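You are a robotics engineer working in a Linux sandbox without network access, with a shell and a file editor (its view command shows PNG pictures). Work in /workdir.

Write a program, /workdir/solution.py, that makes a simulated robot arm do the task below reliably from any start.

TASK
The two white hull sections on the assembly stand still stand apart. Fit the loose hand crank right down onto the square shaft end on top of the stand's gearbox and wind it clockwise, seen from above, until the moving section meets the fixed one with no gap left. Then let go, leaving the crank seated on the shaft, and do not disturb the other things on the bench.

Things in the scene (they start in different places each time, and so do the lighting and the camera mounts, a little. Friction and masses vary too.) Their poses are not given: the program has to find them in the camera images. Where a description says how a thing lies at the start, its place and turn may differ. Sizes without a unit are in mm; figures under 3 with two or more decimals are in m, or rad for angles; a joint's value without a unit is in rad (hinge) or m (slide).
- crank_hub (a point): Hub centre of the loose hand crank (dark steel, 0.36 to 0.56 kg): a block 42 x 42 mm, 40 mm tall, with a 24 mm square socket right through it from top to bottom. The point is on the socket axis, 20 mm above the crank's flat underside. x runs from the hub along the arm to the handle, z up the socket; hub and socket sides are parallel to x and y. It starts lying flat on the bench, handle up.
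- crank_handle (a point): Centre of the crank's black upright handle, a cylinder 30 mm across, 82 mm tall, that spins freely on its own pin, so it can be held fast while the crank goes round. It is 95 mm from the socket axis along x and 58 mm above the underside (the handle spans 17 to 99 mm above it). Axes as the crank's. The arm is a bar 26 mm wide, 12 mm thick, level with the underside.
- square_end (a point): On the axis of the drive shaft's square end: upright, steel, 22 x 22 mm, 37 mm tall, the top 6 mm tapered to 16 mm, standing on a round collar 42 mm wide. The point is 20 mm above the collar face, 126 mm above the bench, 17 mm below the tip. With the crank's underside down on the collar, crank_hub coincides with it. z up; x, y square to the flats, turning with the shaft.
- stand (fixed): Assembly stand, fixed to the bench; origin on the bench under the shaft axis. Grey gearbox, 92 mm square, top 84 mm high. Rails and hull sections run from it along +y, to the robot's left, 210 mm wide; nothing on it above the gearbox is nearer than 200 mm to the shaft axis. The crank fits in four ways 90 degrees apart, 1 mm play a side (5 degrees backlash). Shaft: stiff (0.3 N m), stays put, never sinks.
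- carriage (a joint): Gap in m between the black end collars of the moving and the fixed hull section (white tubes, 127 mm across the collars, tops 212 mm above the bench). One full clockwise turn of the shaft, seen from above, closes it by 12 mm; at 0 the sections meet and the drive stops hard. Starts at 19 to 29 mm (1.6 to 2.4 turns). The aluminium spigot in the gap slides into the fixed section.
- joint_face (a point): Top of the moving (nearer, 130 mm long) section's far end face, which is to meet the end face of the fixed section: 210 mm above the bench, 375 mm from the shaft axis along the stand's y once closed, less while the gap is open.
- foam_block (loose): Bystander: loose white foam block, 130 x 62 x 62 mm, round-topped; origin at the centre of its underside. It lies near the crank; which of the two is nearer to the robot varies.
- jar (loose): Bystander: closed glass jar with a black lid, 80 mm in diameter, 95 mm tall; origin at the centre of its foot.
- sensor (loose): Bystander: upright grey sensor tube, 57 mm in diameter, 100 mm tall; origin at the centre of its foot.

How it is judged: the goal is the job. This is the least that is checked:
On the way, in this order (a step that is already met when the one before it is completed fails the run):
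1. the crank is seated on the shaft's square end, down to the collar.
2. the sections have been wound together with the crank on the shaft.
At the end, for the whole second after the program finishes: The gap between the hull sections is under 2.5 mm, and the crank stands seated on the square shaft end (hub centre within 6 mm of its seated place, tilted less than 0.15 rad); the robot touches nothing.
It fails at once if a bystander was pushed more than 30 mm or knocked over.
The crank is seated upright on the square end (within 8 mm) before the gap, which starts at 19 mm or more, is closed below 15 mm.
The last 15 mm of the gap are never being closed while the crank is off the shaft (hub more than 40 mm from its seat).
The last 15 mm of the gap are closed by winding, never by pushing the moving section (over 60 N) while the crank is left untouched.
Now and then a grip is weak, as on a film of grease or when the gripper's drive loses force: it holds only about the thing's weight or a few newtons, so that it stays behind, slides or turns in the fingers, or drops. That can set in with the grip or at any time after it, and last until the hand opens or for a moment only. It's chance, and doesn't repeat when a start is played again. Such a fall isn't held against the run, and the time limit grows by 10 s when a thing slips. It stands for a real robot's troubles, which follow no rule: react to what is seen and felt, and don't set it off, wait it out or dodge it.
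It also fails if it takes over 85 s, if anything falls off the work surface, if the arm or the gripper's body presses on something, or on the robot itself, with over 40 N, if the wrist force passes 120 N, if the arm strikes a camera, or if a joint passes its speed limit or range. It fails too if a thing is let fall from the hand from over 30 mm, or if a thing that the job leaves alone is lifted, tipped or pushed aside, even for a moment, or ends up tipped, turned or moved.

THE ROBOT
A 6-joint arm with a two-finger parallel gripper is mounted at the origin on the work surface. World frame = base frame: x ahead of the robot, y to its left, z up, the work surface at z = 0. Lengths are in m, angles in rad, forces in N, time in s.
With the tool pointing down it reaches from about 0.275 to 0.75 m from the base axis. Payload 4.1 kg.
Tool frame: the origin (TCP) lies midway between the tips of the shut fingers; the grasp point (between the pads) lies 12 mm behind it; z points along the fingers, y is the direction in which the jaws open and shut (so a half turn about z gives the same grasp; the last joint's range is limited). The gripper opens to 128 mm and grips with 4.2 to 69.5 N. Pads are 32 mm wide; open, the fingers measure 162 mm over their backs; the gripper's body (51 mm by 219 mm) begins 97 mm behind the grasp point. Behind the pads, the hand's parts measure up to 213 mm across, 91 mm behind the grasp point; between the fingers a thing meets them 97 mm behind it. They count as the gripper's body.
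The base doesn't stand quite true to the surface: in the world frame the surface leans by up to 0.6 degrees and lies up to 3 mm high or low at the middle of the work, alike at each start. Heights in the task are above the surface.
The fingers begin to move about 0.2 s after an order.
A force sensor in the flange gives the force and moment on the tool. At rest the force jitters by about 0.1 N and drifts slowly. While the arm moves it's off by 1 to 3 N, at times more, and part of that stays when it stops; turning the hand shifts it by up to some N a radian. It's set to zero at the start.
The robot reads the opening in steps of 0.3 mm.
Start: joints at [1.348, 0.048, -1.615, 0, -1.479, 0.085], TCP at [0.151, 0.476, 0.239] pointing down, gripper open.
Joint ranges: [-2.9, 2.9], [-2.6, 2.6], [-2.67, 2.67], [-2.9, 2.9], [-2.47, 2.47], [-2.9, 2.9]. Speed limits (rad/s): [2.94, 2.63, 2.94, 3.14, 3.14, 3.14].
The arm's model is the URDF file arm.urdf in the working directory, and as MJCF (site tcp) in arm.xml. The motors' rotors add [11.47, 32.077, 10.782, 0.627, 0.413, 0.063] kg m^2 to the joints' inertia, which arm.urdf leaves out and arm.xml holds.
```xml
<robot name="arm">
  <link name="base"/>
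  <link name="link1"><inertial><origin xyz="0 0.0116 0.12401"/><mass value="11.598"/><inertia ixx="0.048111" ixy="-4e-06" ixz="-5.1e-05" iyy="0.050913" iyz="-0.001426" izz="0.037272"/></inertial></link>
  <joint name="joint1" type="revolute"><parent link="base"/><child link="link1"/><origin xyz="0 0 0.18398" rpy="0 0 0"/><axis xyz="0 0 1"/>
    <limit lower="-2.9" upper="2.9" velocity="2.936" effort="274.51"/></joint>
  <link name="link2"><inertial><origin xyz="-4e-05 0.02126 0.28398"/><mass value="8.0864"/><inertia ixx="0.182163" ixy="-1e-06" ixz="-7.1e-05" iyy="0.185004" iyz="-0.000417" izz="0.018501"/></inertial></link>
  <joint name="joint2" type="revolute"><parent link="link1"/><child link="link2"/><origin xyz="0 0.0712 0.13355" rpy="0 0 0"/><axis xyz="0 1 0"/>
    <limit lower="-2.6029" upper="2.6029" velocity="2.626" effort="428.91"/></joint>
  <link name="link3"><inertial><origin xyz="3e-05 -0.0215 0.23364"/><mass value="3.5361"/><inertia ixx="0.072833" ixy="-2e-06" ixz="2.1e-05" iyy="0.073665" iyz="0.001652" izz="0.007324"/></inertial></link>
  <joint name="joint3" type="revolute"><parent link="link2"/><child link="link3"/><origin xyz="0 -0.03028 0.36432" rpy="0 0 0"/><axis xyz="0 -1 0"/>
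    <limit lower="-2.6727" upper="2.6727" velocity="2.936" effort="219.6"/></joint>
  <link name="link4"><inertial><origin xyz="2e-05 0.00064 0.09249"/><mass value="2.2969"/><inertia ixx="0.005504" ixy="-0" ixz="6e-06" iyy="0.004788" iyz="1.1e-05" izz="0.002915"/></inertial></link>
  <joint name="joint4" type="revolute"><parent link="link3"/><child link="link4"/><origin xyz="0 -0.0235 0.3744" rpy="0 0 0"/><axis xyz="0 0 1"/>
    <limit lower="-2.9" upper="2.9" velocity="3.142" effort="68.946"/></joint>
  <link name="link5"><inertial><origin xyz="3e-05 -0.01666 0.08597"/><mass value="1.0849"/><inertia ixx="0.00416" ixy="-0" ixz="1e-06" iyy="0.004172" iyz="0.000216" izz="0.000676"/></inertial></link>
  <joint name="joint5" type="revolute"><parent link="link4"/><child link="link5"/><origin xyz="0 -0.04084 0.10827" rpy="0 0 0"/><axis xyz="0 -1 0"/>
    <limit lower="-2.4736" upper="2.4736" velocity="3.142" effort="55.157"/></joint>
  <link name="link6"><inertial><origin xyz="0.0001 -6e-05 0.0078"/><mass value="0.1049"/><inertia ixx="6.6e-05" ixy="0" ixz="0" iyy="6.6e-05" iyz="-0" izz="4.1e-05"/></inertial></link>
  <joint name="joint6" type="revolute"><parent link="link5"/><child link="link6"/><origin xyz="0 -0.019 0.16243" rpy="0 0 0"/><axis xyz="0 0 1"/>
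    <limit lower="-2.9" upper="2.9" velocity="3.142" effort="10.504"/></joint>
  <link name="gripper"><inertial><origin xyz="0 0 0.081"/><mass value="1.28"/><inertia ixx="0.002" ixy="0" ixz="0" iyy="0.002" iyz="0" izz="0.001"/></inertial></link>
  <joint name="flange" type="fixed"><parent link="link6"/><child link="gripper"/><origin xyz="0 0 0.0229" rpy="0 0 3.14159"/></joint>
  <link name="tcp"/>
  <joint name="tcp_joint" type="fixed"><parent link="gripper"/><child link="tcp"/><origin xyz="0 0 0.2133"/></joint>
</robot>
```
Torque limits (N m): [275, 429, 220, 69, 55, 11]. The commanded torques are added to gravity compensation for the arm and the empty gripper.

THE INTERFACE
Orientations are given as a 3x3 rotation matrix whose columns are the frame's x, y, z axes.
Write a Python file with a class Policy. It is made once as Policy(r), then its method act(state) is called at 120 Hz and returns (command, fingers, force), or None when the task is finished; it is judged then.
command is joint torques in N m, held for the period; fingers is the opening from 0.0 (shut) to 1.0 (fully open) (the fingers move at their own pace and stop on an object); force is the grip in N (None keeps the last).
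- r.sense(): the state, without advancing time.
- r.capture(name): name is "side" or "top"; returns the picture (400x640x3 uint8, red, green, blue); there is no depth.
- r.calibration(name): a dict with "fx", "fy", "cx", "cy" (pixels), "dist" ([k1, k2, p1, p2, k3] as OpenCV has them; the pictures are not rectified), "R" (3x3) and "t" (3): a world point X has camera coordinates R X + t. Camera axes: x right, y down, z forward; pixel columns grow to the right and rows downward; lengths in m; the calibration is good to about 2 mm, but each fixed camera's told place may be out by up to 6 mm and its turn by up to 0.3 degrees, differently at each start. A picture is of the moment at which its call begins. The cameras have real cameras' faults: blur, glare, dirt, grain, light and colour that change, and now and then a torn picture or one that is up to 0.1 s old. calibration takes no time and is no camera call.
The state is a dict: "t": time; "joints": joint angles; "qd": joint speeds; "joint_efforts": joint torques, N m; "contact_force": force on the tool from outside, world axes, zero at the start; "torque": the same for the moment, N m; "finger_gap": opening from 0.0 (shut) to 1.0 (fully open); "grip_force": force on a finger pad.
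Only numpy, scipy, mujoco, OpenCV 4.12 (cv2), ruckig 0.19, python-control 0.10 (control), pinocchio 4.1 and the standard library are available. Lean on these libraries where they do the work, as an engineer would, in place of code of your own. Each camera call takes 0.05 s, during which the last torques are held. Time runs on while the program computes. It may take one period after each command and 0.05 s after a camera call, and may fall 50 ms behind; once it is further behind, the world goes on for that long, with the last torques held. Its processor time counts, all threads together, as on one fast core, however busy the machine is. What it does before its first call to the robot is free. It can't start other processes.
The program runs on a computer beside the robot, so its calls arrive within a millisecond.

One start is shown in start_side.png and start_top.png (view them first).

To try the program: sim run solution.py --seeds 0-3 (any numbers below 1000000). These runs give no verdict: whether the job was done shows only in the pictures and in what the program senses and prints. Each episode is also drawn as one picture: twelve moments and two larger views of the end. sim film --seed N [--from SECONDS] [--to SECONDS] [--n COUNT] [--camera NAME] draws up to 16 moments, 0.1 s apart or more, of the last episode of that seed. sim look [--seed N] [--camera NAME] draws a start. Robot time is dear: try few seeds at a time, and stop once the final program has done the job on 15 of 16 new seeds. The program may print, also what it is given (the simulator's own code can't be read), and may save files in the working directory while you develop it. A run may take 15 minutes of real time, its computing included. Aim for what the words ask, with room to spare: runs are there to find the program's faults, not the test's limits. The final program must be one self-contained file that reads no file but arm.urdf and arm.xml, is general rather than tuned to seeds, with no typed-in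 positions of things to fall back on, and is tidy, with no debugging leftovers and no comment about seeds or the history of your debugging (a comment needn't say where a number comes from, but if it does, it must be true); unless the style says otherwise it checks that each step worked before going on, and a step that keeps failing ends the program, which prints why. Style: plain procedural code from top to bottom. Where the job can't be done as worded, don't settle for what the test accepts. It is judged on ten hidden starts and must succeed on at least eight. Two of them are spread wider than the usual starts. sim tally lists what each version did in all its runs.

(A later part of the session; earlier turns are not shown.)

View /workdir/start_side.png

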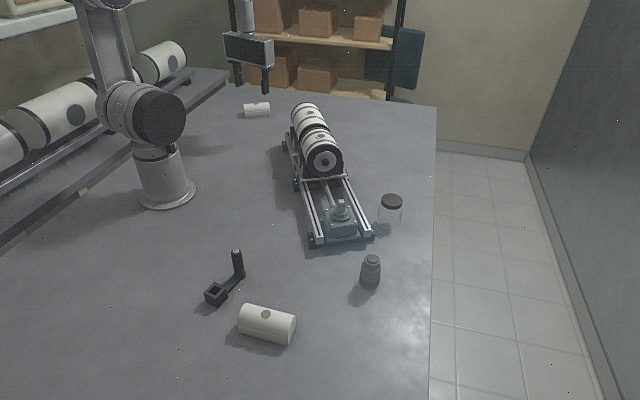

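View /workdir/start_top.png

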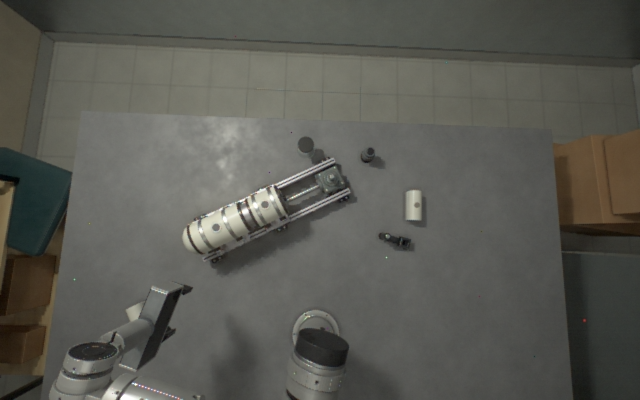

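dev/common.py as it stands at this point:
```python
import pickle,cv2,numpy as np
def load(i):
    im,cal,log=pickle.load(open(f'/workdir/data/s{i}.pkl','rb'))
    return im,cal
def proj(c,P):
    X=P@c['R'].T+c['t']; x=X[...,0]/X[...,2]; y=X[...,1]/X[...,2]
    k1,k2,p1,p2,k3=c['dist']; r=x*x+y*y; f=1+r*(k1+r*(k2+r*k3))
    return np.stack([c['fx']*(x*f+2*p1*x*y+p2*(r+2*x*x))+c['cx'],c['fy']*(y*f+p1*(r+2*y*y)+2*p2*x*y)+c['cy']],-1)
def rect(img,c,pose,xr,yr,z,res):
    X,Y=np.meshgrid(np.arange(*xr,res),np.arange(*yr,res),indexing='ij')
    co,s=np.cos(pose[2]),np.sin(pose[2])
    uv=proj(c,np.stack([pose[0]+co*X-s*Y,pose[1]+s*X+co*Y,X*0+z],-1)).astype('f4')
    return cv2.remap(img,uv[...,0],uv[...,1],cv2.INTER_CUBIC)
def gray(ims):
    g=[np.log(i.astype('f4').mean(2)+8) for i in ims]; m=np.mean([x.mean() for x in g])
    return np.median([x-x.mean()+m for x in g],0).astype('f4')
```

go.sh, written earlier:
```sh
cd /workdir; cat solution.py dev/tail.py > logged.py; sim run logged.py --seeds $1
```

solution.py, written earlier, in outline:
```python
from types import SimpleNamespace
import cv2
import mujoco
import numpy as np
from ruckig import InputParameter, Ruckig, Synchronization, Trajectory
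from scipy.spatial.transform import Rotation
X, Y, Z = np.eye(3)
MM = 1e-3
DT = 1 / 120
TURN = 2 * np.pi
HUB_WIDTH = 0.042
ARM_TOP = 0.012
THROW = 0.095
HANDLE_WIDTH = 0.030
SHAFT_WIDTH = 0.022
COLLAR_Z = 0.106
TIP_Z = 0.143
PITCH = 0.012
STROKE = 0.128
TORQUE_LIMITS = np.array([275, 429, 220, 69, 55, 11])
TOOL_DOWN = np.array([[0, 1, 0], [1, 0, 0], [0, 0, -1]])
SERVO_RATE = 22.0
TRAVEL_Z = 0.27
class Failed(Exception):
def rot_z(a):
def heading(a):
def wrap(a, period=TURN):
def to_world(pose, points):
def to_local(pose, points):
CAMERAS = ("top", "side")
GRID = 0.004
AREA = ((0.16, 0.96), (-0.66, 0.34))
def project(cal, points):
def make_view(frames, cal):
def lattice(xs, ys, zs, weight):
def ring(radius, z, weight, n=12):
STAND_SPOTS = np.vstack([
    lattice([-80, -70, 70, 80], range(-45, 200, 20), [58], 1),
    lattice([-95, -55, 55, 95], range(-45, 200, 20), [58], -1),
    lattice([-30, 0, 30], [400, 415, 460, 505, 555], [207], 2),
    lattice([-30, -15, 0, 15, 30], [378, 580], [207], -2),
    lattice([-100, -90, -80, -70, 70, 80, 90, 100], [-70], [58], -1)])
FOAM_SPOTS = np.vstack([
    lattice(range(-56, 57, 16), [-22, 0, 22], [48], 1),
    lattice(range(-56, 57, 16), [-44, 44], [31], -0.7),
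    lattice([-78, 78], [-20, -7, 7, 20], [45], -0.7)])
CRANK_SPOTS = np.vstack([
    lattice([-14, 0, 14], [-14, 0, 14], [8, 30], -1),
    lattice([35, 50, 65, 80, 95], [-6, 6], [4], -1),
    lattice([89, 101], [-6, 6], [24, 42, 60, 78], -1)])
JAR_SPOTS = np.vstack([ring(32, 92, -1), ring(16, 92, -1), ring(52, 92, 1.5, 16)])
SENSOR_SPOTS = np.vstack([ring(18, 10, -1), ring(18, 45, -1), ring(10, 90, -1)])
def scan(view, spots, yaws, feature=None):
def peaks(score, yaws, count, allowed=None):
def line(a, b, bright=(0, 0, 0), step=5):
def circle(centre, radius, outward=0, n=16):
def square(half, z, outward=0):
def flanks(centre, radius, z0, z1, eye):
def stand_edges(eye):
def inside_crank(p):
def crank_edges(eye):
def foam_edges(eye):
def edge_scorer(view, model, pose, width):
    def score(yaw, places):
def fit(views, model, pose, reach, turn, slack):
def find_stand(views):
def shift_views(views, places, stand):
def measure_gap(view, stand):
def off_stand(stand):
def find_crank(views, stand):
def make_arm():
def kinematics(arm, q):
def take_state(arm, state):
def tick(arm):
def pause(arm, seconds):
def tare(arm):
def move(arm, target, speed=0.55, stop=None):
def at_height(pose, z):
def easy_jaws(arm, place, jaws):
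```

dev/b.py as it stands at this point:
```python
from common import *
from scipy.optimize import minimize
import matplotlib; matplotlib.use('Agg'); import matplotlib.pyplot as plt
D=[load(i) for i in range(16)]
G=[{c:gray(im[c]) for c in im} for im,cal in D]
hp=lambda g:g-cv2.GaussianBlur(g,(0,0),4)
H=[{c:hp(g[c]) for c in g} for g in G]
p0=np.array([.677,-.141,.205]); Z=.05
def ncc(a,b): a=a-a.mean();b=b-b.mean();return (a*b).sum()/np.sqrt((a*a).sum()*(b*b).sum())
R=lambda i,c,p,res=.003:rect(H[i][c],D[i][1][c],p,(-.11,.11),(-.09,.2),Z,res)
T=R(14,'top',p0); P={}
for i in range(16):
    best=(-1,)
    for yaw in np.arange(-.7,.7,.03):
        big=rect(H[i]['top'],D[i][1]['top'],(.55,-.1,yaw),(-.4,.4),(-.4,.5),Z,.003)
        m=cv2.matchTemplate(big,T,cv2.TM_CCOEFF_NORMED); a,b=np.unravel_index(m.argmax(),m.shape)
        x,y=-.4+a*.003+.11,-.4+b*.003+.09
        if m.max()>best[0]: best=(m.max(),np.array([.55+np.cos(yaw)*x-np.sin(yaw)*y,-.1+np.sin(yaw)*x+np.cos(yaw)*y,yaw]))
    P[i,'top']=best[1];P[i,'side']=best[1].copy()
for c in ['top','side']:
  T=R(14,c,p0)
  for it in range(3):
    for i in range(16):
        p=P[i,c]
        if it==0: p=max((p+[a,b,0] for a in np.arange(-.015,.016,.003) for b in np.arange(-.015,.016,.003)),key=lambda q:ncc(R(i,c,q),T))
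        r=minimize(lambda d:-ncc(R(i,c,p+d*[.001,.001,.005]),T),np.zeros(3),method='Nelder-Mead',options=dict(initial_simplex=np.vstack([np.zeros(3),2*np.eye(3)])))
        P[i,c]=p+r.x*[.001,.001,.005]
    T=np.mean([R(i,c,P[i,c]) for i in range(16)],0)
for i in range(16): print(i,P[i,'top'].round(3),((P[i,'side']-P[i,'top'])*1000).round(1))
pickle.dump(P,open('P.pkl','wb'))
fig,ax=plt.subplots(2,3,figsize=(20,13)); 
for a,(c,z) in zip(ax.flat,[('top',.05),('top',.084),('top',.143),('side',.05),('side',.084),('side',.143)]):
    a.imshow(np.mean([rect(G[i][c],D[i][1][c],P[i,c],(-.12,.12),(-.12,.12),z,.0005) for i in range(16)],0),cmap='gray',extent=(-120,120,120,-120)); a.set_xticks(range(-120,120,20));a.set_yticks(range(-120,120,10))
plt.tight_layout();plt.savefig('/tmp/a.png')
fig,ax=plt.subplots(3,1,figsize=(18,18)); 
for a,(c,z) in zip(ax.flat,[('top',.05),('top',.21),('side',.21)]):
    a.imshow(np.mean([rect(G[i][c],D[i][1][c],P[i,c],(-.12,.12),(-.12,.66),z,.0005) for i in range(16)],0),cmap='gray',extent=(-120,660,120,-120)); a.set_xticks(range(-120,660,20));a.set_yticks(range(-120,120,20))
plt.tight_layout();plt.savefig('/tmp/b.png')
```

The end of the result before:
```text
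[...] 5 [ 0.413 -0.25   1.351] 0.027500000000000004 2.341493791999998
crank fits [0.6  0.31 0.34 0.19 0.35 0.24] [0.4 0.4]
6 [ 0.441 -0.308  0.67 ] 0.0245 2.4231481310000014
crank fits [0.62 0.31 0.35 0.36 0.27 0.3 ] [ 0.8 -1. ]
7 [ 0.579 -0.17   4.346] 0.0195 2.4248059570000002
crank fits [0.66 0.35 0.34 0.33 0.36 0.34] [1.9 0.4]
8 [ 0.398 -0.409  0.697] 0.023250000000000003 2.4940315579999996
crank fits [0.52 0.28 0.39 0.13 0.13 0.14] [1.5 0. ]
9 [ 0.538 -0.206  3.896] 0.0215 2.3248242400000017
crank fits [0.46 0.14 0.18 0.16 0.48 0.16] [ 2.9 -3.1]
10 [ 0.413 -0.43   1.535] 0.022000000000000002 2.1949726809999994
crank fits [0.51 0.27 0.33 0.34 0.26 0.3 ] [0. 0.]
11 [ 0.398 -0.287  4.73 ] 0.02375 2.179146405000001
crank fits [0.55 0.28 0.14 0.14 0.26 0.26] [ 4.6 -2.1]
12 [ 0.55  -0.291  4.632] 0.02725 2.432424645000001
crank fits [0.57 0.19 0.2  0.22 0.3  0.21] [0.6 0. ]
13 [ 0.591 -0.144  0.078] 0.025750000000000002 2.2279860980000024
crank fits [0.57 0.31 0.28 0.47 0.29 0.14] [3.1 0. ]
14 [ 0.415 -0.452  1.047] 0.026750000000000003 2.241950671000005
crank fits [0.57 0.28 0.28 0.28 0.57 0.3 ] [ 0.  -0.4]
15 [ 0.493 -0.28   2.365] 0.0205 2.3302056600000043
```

```bash
cd /workdir; time bash dev/go.sh 0
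```

```text
seed 0: ran (38.66 s, 0.82 s of it while the program computed)
  peaks (forces smoothed over 0.04 s; joint_speed as a share of its limit): {'wrist_N': 23.8, 'joint_speed': 0.61}
  printed:
    stand [[0.5996 0.0739]
     [0.5931 0.0729]] [0.59635    0.0734     0.39027778] 0.0245 0.7833
    crank fits [0.16 0.4  0.62 0.13 0.18 0.17] [ 1.5 -0.6]
    touch 5.6 [ 0.5969  0.0726 -1.0455  0.0245]
    touch 7.5917 [0.5951 0.0728 0.0028 0.0296]
    touch 9.5917 [0.5953 0.0714 1.0491 0.0273]
    shaft [0.59505252 0.07152883] 39.75 [0.87799457 1.34581825 0.93089108] [ 0.0023766  -0.00237737  0.00237935]
    crank [ 0.53475252 -0.30847117  4.02233496]
    arm top [ 0.53476207 -0.30845908  0.00931974 -2.26081194]
    hub 0.041593525291828796 [ 0.5347147  -0.30832676  0.01233564 -2.26052297]
    weight 4.491268293522201
    seated 20.9833 [ 0.59544744  0.07102708  0.1174281  -2.44760841] 0.10509245761724115 [-0.81334926 -0.18852144 16.5577164 ]
    handle 0.029058490272373543 [ 0.52210521  0.01084736  0.16084144 -0.87732216] [0.52201255 0.01078213]
    wound 33.4417 0.023825494980856787 0.0245
    gap 0.00125
    LOG 26172
seed 0 drawn, picture: /workdir/pics/film_17_0.png
1 run

real	1m54.653s
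user	0m0.091s
sys	0m0.017s
```

```bash
cd /workdir; cat > dev/plot.py <<'E'
import pickle,sys,numpy as np
import matplotlib; matplotlib.use('Agg'); import matplotlib.pyplot as plt
L,im,cal=pickle.load(open(f'/workdir/data/log_{sys.argv[1]}.pkl','rb'))
t0,t1=(float(sys.argv[2]),float(sys.argv[3])) if len(sys.argv)>2 else (0,200)
L=[l for l in L if t0<=l['t']<=t1]; g=lambda k:np.array([l[k] for l in L]); t=g('t')
fig,ax=plt.subplots(7,1,figsize=(18,15),sharex=True)
ax[0].plot(t,g('contact_force'));ax[0].set_ylabel('F');ax[1].plot(t,g('torque'));ax[1].set_ylabel('M')
ax[2].plot(t,(g('hand')-g('goal'))*1e3);ax[2].set_ylabel('err');ax[2].set_ylim(-6,6)
ax[3].plot(t,g('hand')[:,2]*1e3);ax[3].set_ylabel('z');ax[4].plot(t,g('finger_gap')*128,t,g('grip_force'),t,g('opening')*1e3)
ax[5].plot(t,g('qd'));ax[5].set_ylabel('qd');ax[6].plot(t[:-1],np.array([l['tau'] for l in L[:-1]]));ax[6].set_ylabel('tau')
last=None
for l in L:
    w=l['where'].split('/')[:2]
    if w!=last: ax[3].text(l['t'],ax[3].get_ylim()[0],'/'.join(w),rotation=90,fontsize=7); last=w
for a in ax:a.grid()
plt.tight_layout();plt.savefig('/tmp/p.png')
E
python dev/plot.py 26172
```

View /tmp/p.png

View /workdir/pics/film_17_0.png

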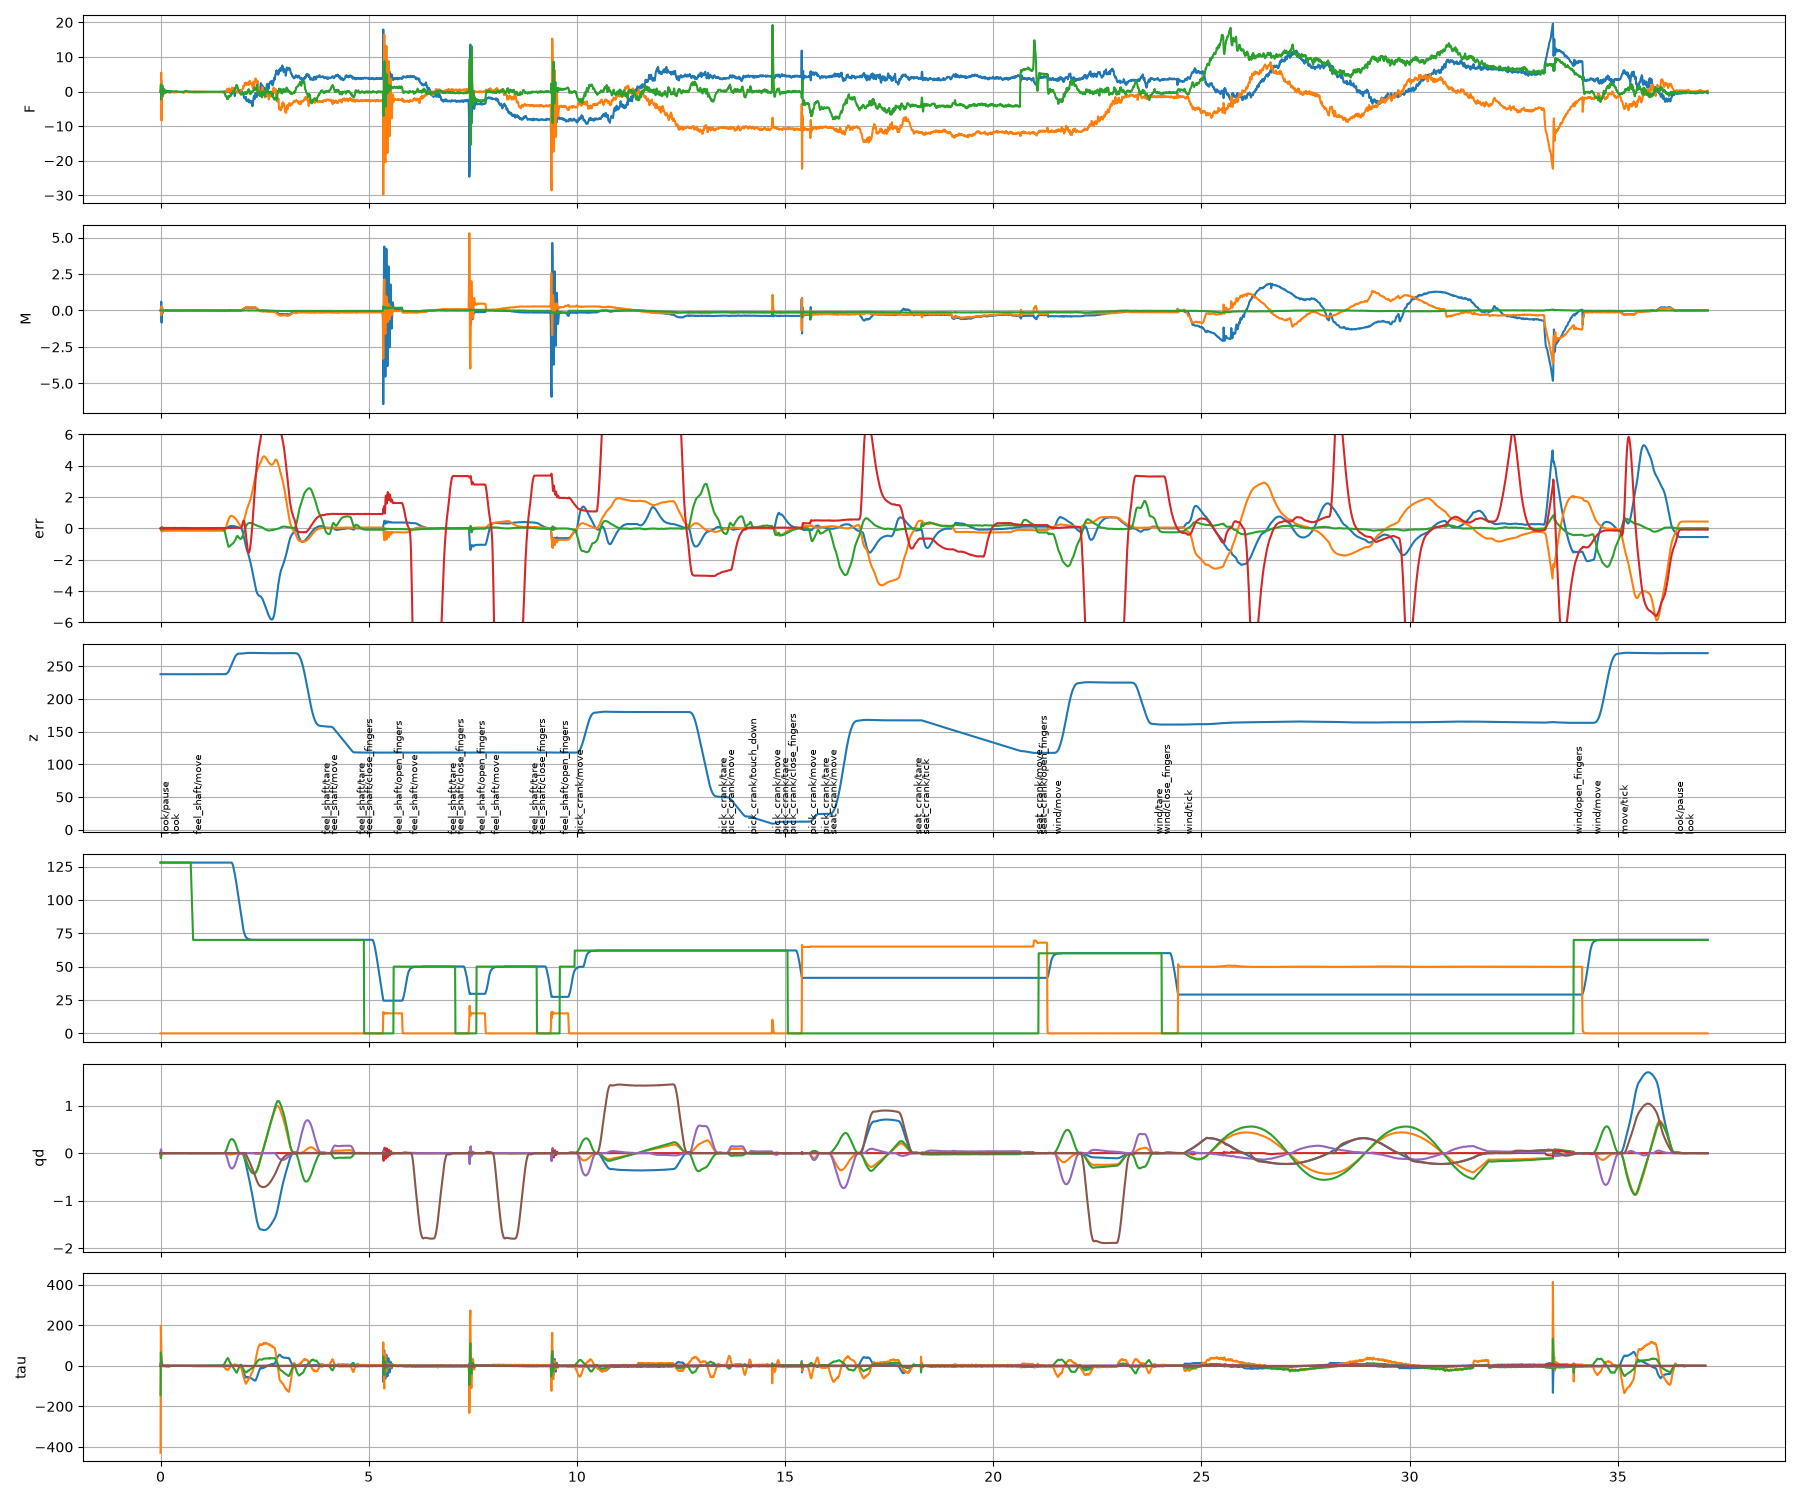

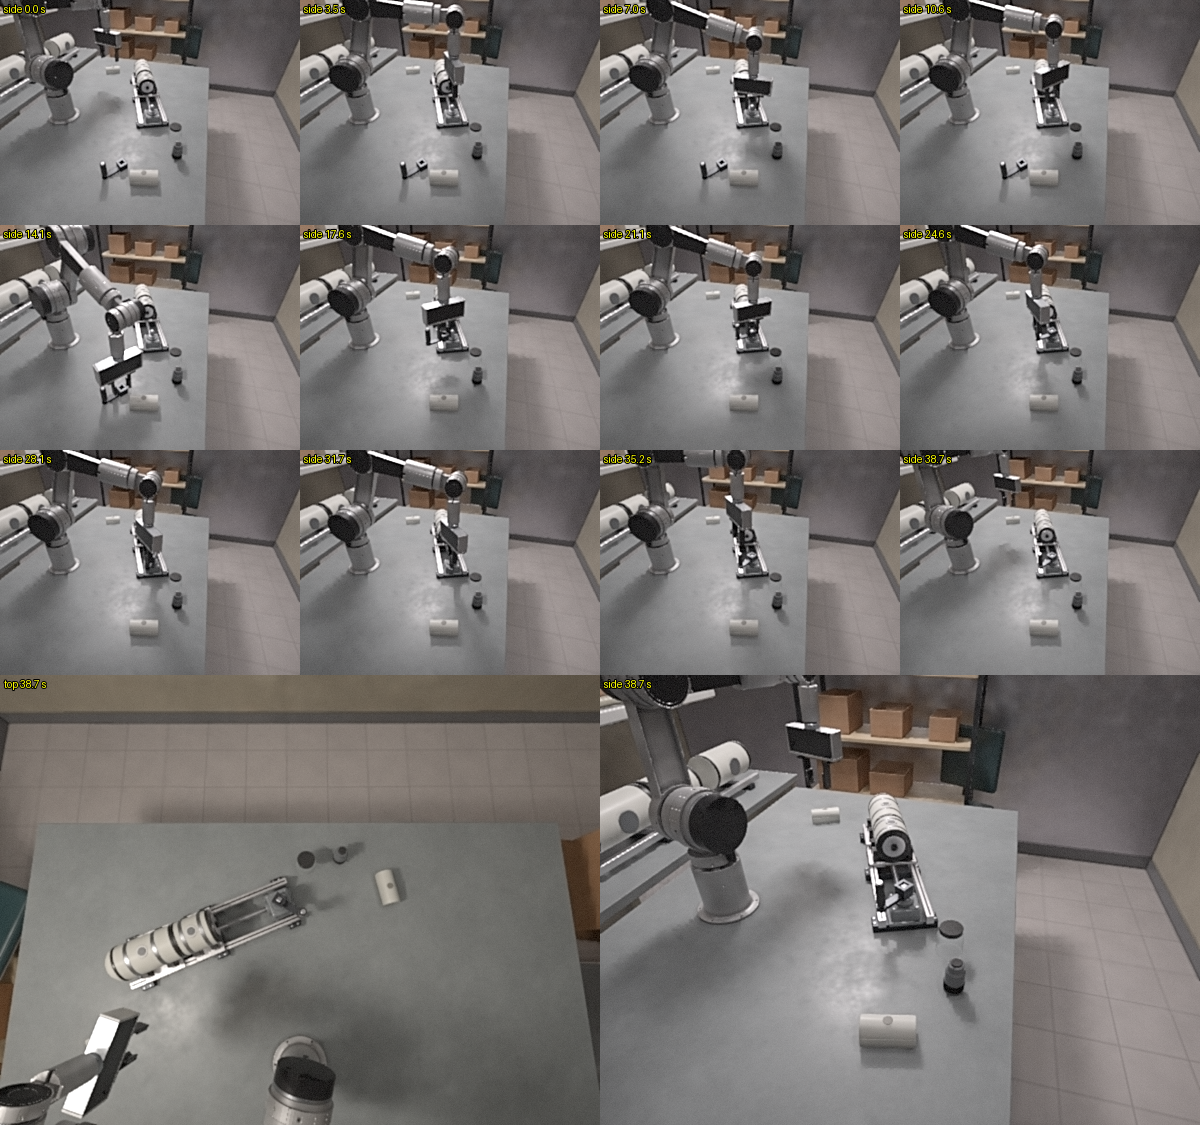

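```bash
cd /workdir; python - <<'E'
import pickle,numpy as np
np.set_printoptions(precision=2,suppress=True,linewidth=200)
L,im,cal=pickle.load(open('data/log_26172.pkl','rb'))
for a,b,s in[(5.3,5.62,1),(14.62,14.76,1),(20.55,21.5,3)]:
  for l in [l for l in L if a<l['t']<b][::s]: print(round(l['t'],3),l['hand'][:3]*1e3,(l['goal']-l['hand'])[:3]*1e3,l['contact_force'],l['torque'],round(l['finger_gap']*128,1),round(l['grip_force'],1))
  print()
E
sim film --seed 0 --from 20 --to 25 --n 8
```

```text
5.308 [596.36  73.46 117.92] [-0.01 -0.06  0.08] [ 3.76 -2.62 -0.23] [-0.09 -0.13 -0.03] 33.3 0.0
5.317 [596.36  73.46 117.92] [-0.01 -0.06  0.08] [ 3.63 -2.7  -0.06] [-0.09 -0.13 -0.03] 31.6 0.0
5.325 [596.36  73.46 117.92] [-0.01 -0.06  0.08] [ 3.91 -2.61 -0.08] [-0.08 -0.13 -0.03] 29.9 0.0
5.333 [596.36  73.46 117.92] [-0.01 -0.06  0.08] [ 3.75 -2.71  0.03] [-0.09 -0.12 -0.03] 28.2 0.0
5.342 [596.37  73.44 117.92] [-0.02 -0.04  0.08] [ 3.67 -2.81 -0.49] [-0.55 -0.38  0.  ] 26.2 2.2
5.35 [596.66  73.04 117.98] [-0.17  0.09  0.02] [ 17.93 -29.74  -3.12] [-6.42 -3.31  0.29] 24.8 16.0
5.358 [596.86  72.66 118.04] [-0.26  0.24 -0.04] [  8.13 -12.06  -7.05] [-1.77 -0.91  0.19] 24.5 14.2
5.367 [597.    72.37 118.  ] [-0.39  0.53  0.  ] [-2.52  9.73 -0.96] [3.26 1.54 0.16] 24.5 14.6
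5.375 [597.    72.35 117.94] [-0.49  0.75  0.06] [-5.59 16.48  6.75] [4.38 2.13 0.17] 24.5 15.4
5.383 [596.92  72.51 117.92] [-0.49  0.75  0.08] [0.48 5.29 8.74] [2.14 0.91 0.18] 24.5 15.5
5.392 [596.83  72.75 117.95] [-0.4   0.51  0.05] [  7.08 -12.42   3.55] [-2.13 -0.91  0.22] 24.5 15.3
5.4 [596.8   72.86 117.99] [-0.32  0.22  0.01] [  9.45 -20.49  -2.75] [-4.54 -1.59  0.22] 24.5 15.0
5.408 [596.84  72.71 117.99] [-0.31  0.19  0.01] [  7.04 -12.36  -4.35] [-2.83 -0.99  0.22] 24.5 15.2
5.417 [596.91  72.45 117.97] [-0.37  0.45  0.03] [ 2.26  5.49 -0.09] [1.87 0.25 0.17] 24.5 15.2
5.425 [596.95  72.34 117.96] [-0.44  0.7   0.04] [-0.27 13.17  5.05] [4.23 0.97 0.12] 24.5 14.9
5.433 [596.92  72.51 117.96] [-0.46  0.68  0.04] [0.96 4.81 4.19] [2.21 0.71 0.15] 24.5 15.1
5.442 [596.87  72.73 117.95] [-0.41  0.45  0.05] [  4.3  -11.36   2.45] [-2.03 -0.27  0.2 ] 24.5 15.1
5.45 [596.84  72.8  117.96] [-0.37  0.23  0.04] [  6.42 -17.77   0.75] [-3.81 -0.79  0.2 ] 24.5 14.9
5.458 [596.87  72.67 117.97] [-0.38  0.21  0.03] [  5.04 -10.29  -0.51] [-1.94 -0.48  0.2 ] 24.5 15.1
5.467 [596.9   72.48 117.98] [-0.41  0.4   0.02] [2.56 3.46 0.34] [1.54 0.19 0.17] 24.5 15.1
5.475 [596.91  72.42 117.98] [-0.44  0.56  0.02] [1.65 8.81 1.88] [3.03 0.47 0.14] 24.5 15.0
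5.483 [596.9   72.53 117.97] [-0.44  0.54  0.03] [3.   2.33 1.91] [1.52 0.15 0.15] 24.5 15.1
5.492 [596.86  72.69 117.96] [-0.41  0.38  0.04] [ 5.32 -8.63  1.4 ] [-1.33 -0.41  0.19] 24.5 15.0
5.5 [596.86  72.73 117.96] [-0.38  0.24  0.04] [  5.78 -12.94   0.25] [-2.53 -0.61  0.2 ] 24.5 15.0
5.508 [596.87  72.65 117.96] [-0.37  0.22  0.04] [ 4.95 -8.08  0.21] [-1.36 -0.38  0.2 ] 24.5 15.0
5.517 [596.9   72.53 117.97] [-0.4   0.32  0.03] [ 3.08 -0.06  1.05] [0.79 0.06 0.17] 24.5 15.0
5.525 [596.9   72.49 117.97] [-0.41  0.4   0.03] [2.55 3.76 1.68] [1.79 0.28 0.16] 24.5 15.0
5.533 [596.89  72.55 117.97] [-0.41  0.39  0.03] [3.3  0.58 1.56] [1.03 0.11 0.18] 24.5 15.0
5.542 [596.88  72.64 117.96] [-0.4   0.3   0.04] [ 4.51 -5.28  1.1 ] [-0.56 -0.21  0.19] 24.5 15.0
5.55 [596.88  72.66 117.97] [-0.39  0.24  0.03] [ 5.   -7.8   1.19] [-1.25 -0.33  0.2 ] 24.5 15.0
5.558 [596.88  72.63 117.96] [-0.37  0.22  0.04] [ 4.74 -6.12  0.96] [-0.82 -0.25  0.19] 24.5 15.0
5.567 [596.88  72.59 117.97] [-0.38  0.23  0.03] [ 3.89 -3.45  1.25] [-0.05 -0.1   0.18] 24.5 15.0
5.575 [596.89  72.56 117.97] [-0.38  0.26  0.03] [ 3.51 -0.92  0.95] [0.49 0.04 0.19] 24.5 15.0
5.583 [596.89  72.56 117.97] [-0.38  0.27  0.03] [ 3.4  -0.81  1.04] [0.57 0.07 0.18] 24.5 15.0
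5.592 [596.89  72.59 117.97] [-0.38  0.24  0.03] [ 3.33 -1.87  1.05] [ 0.21 -0.02  0.19] 24.5 15.0
5.6 [596.89  72.6  117.97] [-0.38  0.24  0.03] [ 3.67 -2.9   1.05] [-0.   -0.06  0.2 ] 24.5 15.0
5.608 [596.89  72.59 117.96] [-0.38  0.24  0.04] [ 3.87 -2.42  1.35] [ 0.07 -0.04  0.19] 24.5 15.0
5.617 [596.89  72.59 117.96] [-0.38  0.25  0.04] [ 3.62 -2.19  1.44] [ 0.17 -0.02  0.19] 24.5 15.0

14.625 [ 534.76 -308.45   10.59] [-0.01 -0.03 -0.16] [  4.4  -11.16  -0.23] [-0.38 -0.15 -0.11] 62.1 0.0
14.633 [ 534.76 -308.45   10.42] [-0.01 -0.02 -0.16] [  4.5  -11.2   -0.22] [-0.37 -0.15 -0.11] 62.1 0.0
14.642 [ 534.75 -308.44   10.24] [-0.   -0.03 -0.15] [  4.46 -11.13  -0.4 ] [-0.38 -0.15 -0.12] 62.1 0.0
14.65 [ 534.76 -308.44   10.08] [-0.   -0.03 -0.16] [  4.37 -10.94  -0.34] [-0.37 -0.15 -0.11] 62.1 0.0
14.658 [ 534.75 -308.44    9.91] [-0.   -0.03 -0.16] [  4.21 -10.79  -0.4 ] [-0.37 -0.15 -0.11] 62.1 0.0
14.667 [ 534.76 -308.44    9.75] [-0.01 -0.03 -0.16] [  4.55 -10.76  -0.03] [-0.36 -0.15 -0.11] 62.1 0.0
14.675 [ 534.76 -308.44    9.59] [-0.   -0.03 -0.16] [  4.65 -10.55  -0.36] [-0.36 -0.16 -0.11] 62.1 0.0
14.683 [ 534.76 -308.44    9.42] [-0.01 -0.03 -0.17] [  4.57 -10.26   0.69] [-0.37 -0.12 -0.11] 62.1 0.7
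14.692 [ 534.76 -308.46    9.32] [-0.01 -0.01 -0.06] [ 4.18 -7.99 17.13] [-0.33  0.47 -0.17] 62.1 10.1
14.7 [ 534.78 -308.46    9.32] [-0.02 -0.01 -0.05] [ 2.57 -7.54 19.24] [-0.18  1.07 -0.29] 62.1 10.2
14.708 [ 534.77 -308.45    9.35] [-0.01 -0.02 -0.06] [ 3.28 -8.95 12.14] [-0.34  0.58 -0.2 ] 62.1 6.2
14.717 [ 534.76 -308.45    9.39] [-0.01 -0.03 -0.05] [  4.18 -10.1    6.57] [-0.4   0.13 -0.12] 62.1 3.3
14.725 [ 534.77 -308.45    9.43] [-0.02 -0.02 -0.01] [  4.08 -10.37   3.09] [-0.36  0.05 -0.14] 62.1 1.7
14.733 [ 534.77 -308.45    9.46] [-0.02 -0.02  0.09] [  4.03 -10.43   0.52] [-0.34 -0.   -0.13] 62.1 0.5
14.742 [ 534.8  -308.46    9.52] [-0.04 -0.01  0.19] [  4.04 -10.47  -1.4 ] [-0.34 -0.1  -0.11] 62.1 0.0
14.75 [ 534.85 -308.48    9.63] [-0.1   0.01  0.28] [  3.89 -10.51  -1.49] [-0.34 -0.1  -0.11] 62.1 0.0
14.758 [ 534.93 -308.52    9.79] [-0.18  0.05  0.36] [  4.27 -10.46  -1.5 ] [-0.34 -0.12 -0.11] 62.1 0.0

20.558 [595.42  71.04 122.28] [-0.07  0.11 -0.18] [  4.47 -12.06  -4.24] [-0.36 -0.33 -0.12] 41.6 65.0
20.583 [595.43  71.05 121.79] [-0.09  0.1  -0.18] [  4.54 -11.84  -3.97] [-0.35 -0.33 -0.12] 41.6 65.0
20.608 [595.43  71.06 121.29] [-0.09  0.09 -0.18] [  4.46 -11.84  -4.17] [-0.36 -0.32 -0.12] 41.6 65.0
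20.633 [595.43  71.06 120.8 ] [-0.09  0.09 -0.18] [  4.33 -12.24  -4.34] [-0.36 -0.31 -0.13] 41.6 65.0
20.658 [595.48  71.06 120.4 ] [-0.13  0.09 -0.2 ] [  3.69 -11.8    5.43] [-0.41 -0.01 -0.13] 41.6 65.0
20.683 [595.46  71.05 120.21] [-0.11  0.1  -0.28] [  4.69 -11.9    5.74] [-0.32 -0.34 -0.13] 41.6 65.0
20.708 [595.47  71.05 120.12] [-0.12  0.1  -0.43] [  3.64 -11.77   6.2 ] [-0.4  -0.11 -0.12] 41.6 65.0
20.733 [595.47  71.05 119.97] [-0.11  0.1  -0.52] [  3.91 -11.51   6.28] [-0.35 -0.24 -0.12] 41.6 65.0
20.758 [595.47  71.04 119.77] [-0.12  0.11 -0.56] [  3.87 -11.93   6.33] [-0.37 -0.18 -0.13] 41.6 65.0
20.783 [595.47  71.05 119.53] [-0.11  0.1  -0.55] [  3.59 -11.92   6.51] [-0.35 -0.21 -0.12] 41.6 65.0
20.808 [595.47  71.05 119.27] [-0.12  0.1  -0.52] [  3.37 -11.87   6.47] [-0.36 -0.19 -0.12] 41.6 65.0
20.833 [595.47  71.05 119.  ] [-0.12  0.1  -0.47] [  3.71 -12.01   6.98] [-0.36 -0.2  -0.13] 41.6 65.0
20.858 [595.47  71.05 118.72] [-0.12  0.1  -0.42] [  3.94 -11.96   6.64] [-0.32 -0.23 -0.13] 41.6 65.0
20.883 [595.47  71.04 118.44] [-0.12  0.11 -0.37] [  3.62 -12.05   6.49] [-0.37 -0.19 -0.12] 41.6 65.0
20.908 [595.48  71.05 118.17] [-0.12  0.1  -0.33] [  3.53 -11.88   6.08] [-0.36 -0.19 -0.12] 41.6 65.0
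20.933 [595.47  71.05 117.89] [-0.12  0.1  -0.3 ] [  3.59 -11.93   5.9 ] [-0.34 -0.22 -0.12] 41.6 65.0
20.958 [595.47  71.04 117.61] [-0.12  0.11 -0.25] [  3.92 -11.76   6.44] [-0.33 -0.23 -0.12] 41.6 65.0
20.983 [595.45  71.03 117.43] [-0.1   0.12 -0.19] [  2.73 -12.13  14.81] [-0.45  0.19 -0.12] 41.6 69.6
21.008 [595.45  71.03 117.44] [-0.1   0.12 -0.12] [  2.25 -12.15  11.74] [-0.55  0.25 -0.11] 41.6 69.5
21.033 [595.45  71.03 117.47] [-0.1   0.12  0.07] [  2.25 -12.53   5.48] [-0.6   0.23 -0.11] 41.6 69.0
21.058 [595.47  71.05 117.51] [-0.12  0.1   0.21] [  3.18 -12.12   0.18] [-0.42 -0.06 -0.11] 41.6 67.7
21.083 [595.47  71.05 117.49] [-0.12  0.1   0.25] [  3.6  -11.85   2.41] [-0.34 -0.16 -0.12] 41.6 67.8
21.108 [595.47  71.05 117.48] [-0.12  0.1   0.26] [  4.16 -11.67   5.4 ] [-0.32 -0.26 -0.11] 41.6 68.0
21.133 [595.47  71.05 117.48] [-0.12  0.1   0.26] [  4.19 -11.46   4.96] [-0.32 -0.25 -0.12] 41.6 68.0
21.158 [595.47  71.05 117.48] [-0.12  0.1   0.26] [  4.14 -11.59   4.94] [-0.31 -0.26 -0.12] 41.6 68.0
21.183 [595.47  71.05 117.48] [-0.11  0.1   0.26] [  4.06 -11.21   5.07] [-0.31 -0.25 -0.11] 41.6 68.0
21.208 [595.47  71.05 117.48] [-0.12  0.1   0.26] [  4.02 -11.5    4.93] [-0.32 -0.25 -0.12] 41.6 68.0
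21.233 [595.47  71.05 117.48] [-0.12  0.1   0.26] [  4.29 -11.4    5.06] [-0.31 -0.26 -0.12] 41.6 68.0
21.258 [595.47  71.05 117.48] [-0.12  0.1   0.26] [  4.17 -11.56   5.02] [-0.32 -0.25 -0.11] 41.6 68.0
21.283 [595.47  71.05 117.48] [-0.12  0.1   0.26] [  4.05 -11.29   5.02] [-0.32 -0.23 -0.11] 41.6 68.0
21.308 [595.47  71.07 117.47] [-0.12  0.08  0.27] [  4.63 -10.91   0.79] [-0.29 -0.28 -0.12] 42.4 0.2
21.333 [595.35  71.1  117.36] [0.   0.05 0.38] [  3.57 -11.79  -0.57] [-0.42 -0.08 -0.11] 45.0 0.0
21.358 [595.4   71.18 117.42] [-0.05 -0.03  0.32] [  3.87 -11.43   0.79] [-0.38 -0.15 -0.11] 48.7 0.0
21.383 [595.35  71.21 117.38] [-0.   -0.06  0.36] [  3.4  -11.61  -0.14] [-0.4  -0.12 -0.12] 53.0 0.0
21.408 [595.36  71.24 117.39] [-0.01 -0.09  0.35] [  3.43 -11.19   0.48] [-0.39 -0.12 -0.12] 55.8 0.0
21.433 [595.36  71.26 117.39] [-0.01 -0.11  0.35] [  3.68 -11.64   0.17] [-0.39 -0.14 -0.11] 57.5 0.0
21.458 [595.35  71.26 117.39] [-0.   -0.11  0.43] [  3.49 -11.34  -0.35] [-0.4  -0.11 -0.11] 58.7 0.0
21.483 [595.46  71.28 117.58] [-0.11 -0.13  0.62] [  3.5  -11.59  -0.88] [-0.39 -0.12 -0.11] 59.3 0.0

picture: /workdir/pics/part_0_0.png
```

```bash
cd /workdir/dev; cat > f.py <<'E'
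import sys; sys.path.insert(0,'/workdir')
from solution import *
from common import load
import io,contextlib
import matplotlib; matplotlib.use('Agg'); import matplotlib.pyplot as plt
fig,ax=plt.subplots(4,4,figsize=(20,18))
def box(p,x0,x1,y0,y1): return to_world(p,np.array([[x0,y0,0],[x1,y0,0],[x1,y1,0],[x0,y1,0],[x0,y0,0]])*MM)
from common import rect
for i in range(16):
    im,cal=load(i); V=[make_view(im[c],cal[c]) for c in CAMERAS]
    pl,st=find_stand(V); shift_views(V,pl,st)
    with contextlib.redirect_stdout(io.StringIO()): c=find_crank(V,st)
    yaws=np.arange(24)*np.pi/24
    g=peaks(sum(scan(v,FOAM_SPOTS,yaws) for v in V),yaws,2,off_stand(st))
    F=[fit(V,foam_edges,x,.02,.16,.003) for x in g]; f=max(F,key=lambda f:f[2]); fo=np.r_[f[0].mean(0),f[1]]
    y0=np.zeros(1)
    sj=sum(scan(v,JAR_SPOTS,y0) for v in V); j=peaks(sj.copy(),y0,1,off_stand(st))[0]
    ss=sum(scan(v,SENSOR_SPOTS,y0) for v in V); se=peaks(ss.copy(),y0,3,off_stand(st))
    print(i,[round(float(f[2]),2) for f in F],fo.round(3),j.round(3),sj.max().round(2),np.round(se,3)[:,:2].tolist())
    a=ax.flat[i]; a.imshow(rect(V[0]['grey'],V[0]['cal'],(0,0,0),(.25,.92),(-.55,.2),.03,.002),cmap='gray',extent=(-.55,.2,.92,.25))
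    for b,col in[(box(fo,-65,65,-31,31),'r'),(box(c,-21,110,-21,21),'g'),(box(c,-48,48,-16,16),'y'),(box(st,-105,105,-55,300),'b')]: a.plot(b[:,1],b[:,0],col,lw=1)
    a.add_patch(plt.Circle(j[1::-1],.04,fill=False,color='c')); a.add_patch(plt.Circle(se[0][1::-1],.0285,fill=False,color='m')); a.set_xlim(-.55,.2)
plt.tight_layout();plt.savefig('/tmp/a.png',dpi=90)
E
python f.py
```

View /tmp/a.png

```text
0 [0.41, 0.31] [ 0.662 -0.354  0.22 ] [ 0.76  -0.032  0.   ] 0.75 [[0.796, -0.172], [0.8, -0.2], [0.78, -0.016]]
1 [0.47, 0.47] [ 0.443 -0.241  3.091] [0.74  0.084 0.   ] 0.88 [[0.788, -0.18], [0.796, -0.208], [0.748, 0.108]]
2 [0.55, 0.3] [ 0.595 -0.246  0.437] [ 0.756 -0.016  0.   ] 0.67 [[0.78, -0.172], [0.776, -0.2], [0.344, -0.316]]
3 [0.43, 0.42] [ 0.41  -0.288  0.175] [0.804 0.008 0.   ] 0.85 [[0.796, -0.208], [0.5, -0.452], [0.824, 0.02]]
4 [0.42, 0.42] [ 0.35  -0.3   -0.116] [0.812 0.064 0.   ] 0.97 [[0.808, -0.136], [0.44, -0.296], [0.528, -0.308]]
5 [0.36, 0.36] [ 0.6   -0.273  0.018] [0.764 0.04  0.   ] 0.73 [[0.772, -0.208], [0.78, -0.236], [0.46, -0.12]]
6 [0.49, 0.4] [ 0.641 -0.325  0.244] [0.824 0.036 0.   ] 0.89 [[0.756, -0.204], [0.444, -0.308], [0.836, 0.052]]
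7 [0.48, 0.43] [ 0.42  -0.269  2.731] [0.856 0.024 0.   ] 0.87 [[0.744, -0.108], [0.58, -0.172], [0.564, -0.04]]
8 [0.47, 0.47] [ 0.552 -0.273  0.009] [0.8   0.012 0.   ] 0.87 [[0.748, -0.152], [0.4, -0.404], [0.468, -0.344]]
9 [0.44, 0.36] [ 0.596 -0.323  2.651] [0.82  0.036 0.   ] 0.86 [[0.78, -0.2], [0.84, 0.052], [0.54, -0.22]]
10 [0.37, 0.37] [ 0.615 -0.323  3.206] [0.788 0.016 0.   ] 0.81 [[0.752, -0.208], [0.764, -0.236], [0.796, 0.036]]
11 [0.39, 0.39] [ 0.578 -0.319 -0.142] [0.76  0.016 0.   ] 0.92 [[0.76, -0.2], [0.408, -0.364], [0.404, -0.304]]
12 [0.42, 0.42] [ 0.435 -0.281 -0.08 ] [0.768 0.028 0.   ] 0.81 [[0.776, -0.108], [0.536, -0.36], [0.544, -0.332]]
13 [0.43, 0.39] [ 0.447 -0.272  0.235] [0.776 0.056 0.   ] 0.7 [[0.812, -0.116], [0.812, -0.144], [0.82, -0.088]]
14 [0.42, 0.42] [ 0.601 -0.33  -0.213] [ 0.824 -0.036  0.   ] 0.81 [[0.76, -0.284], [0.416, -0.448], [0.456, -0.364]]
15 [0.46, 0.46] [ 0.629 -0.278  0.402] [ 0.828 -0.02   0.   ] 0.81 [[0.78, -0.204], [0.484, -0.276], [0.82, 0.004]]
```

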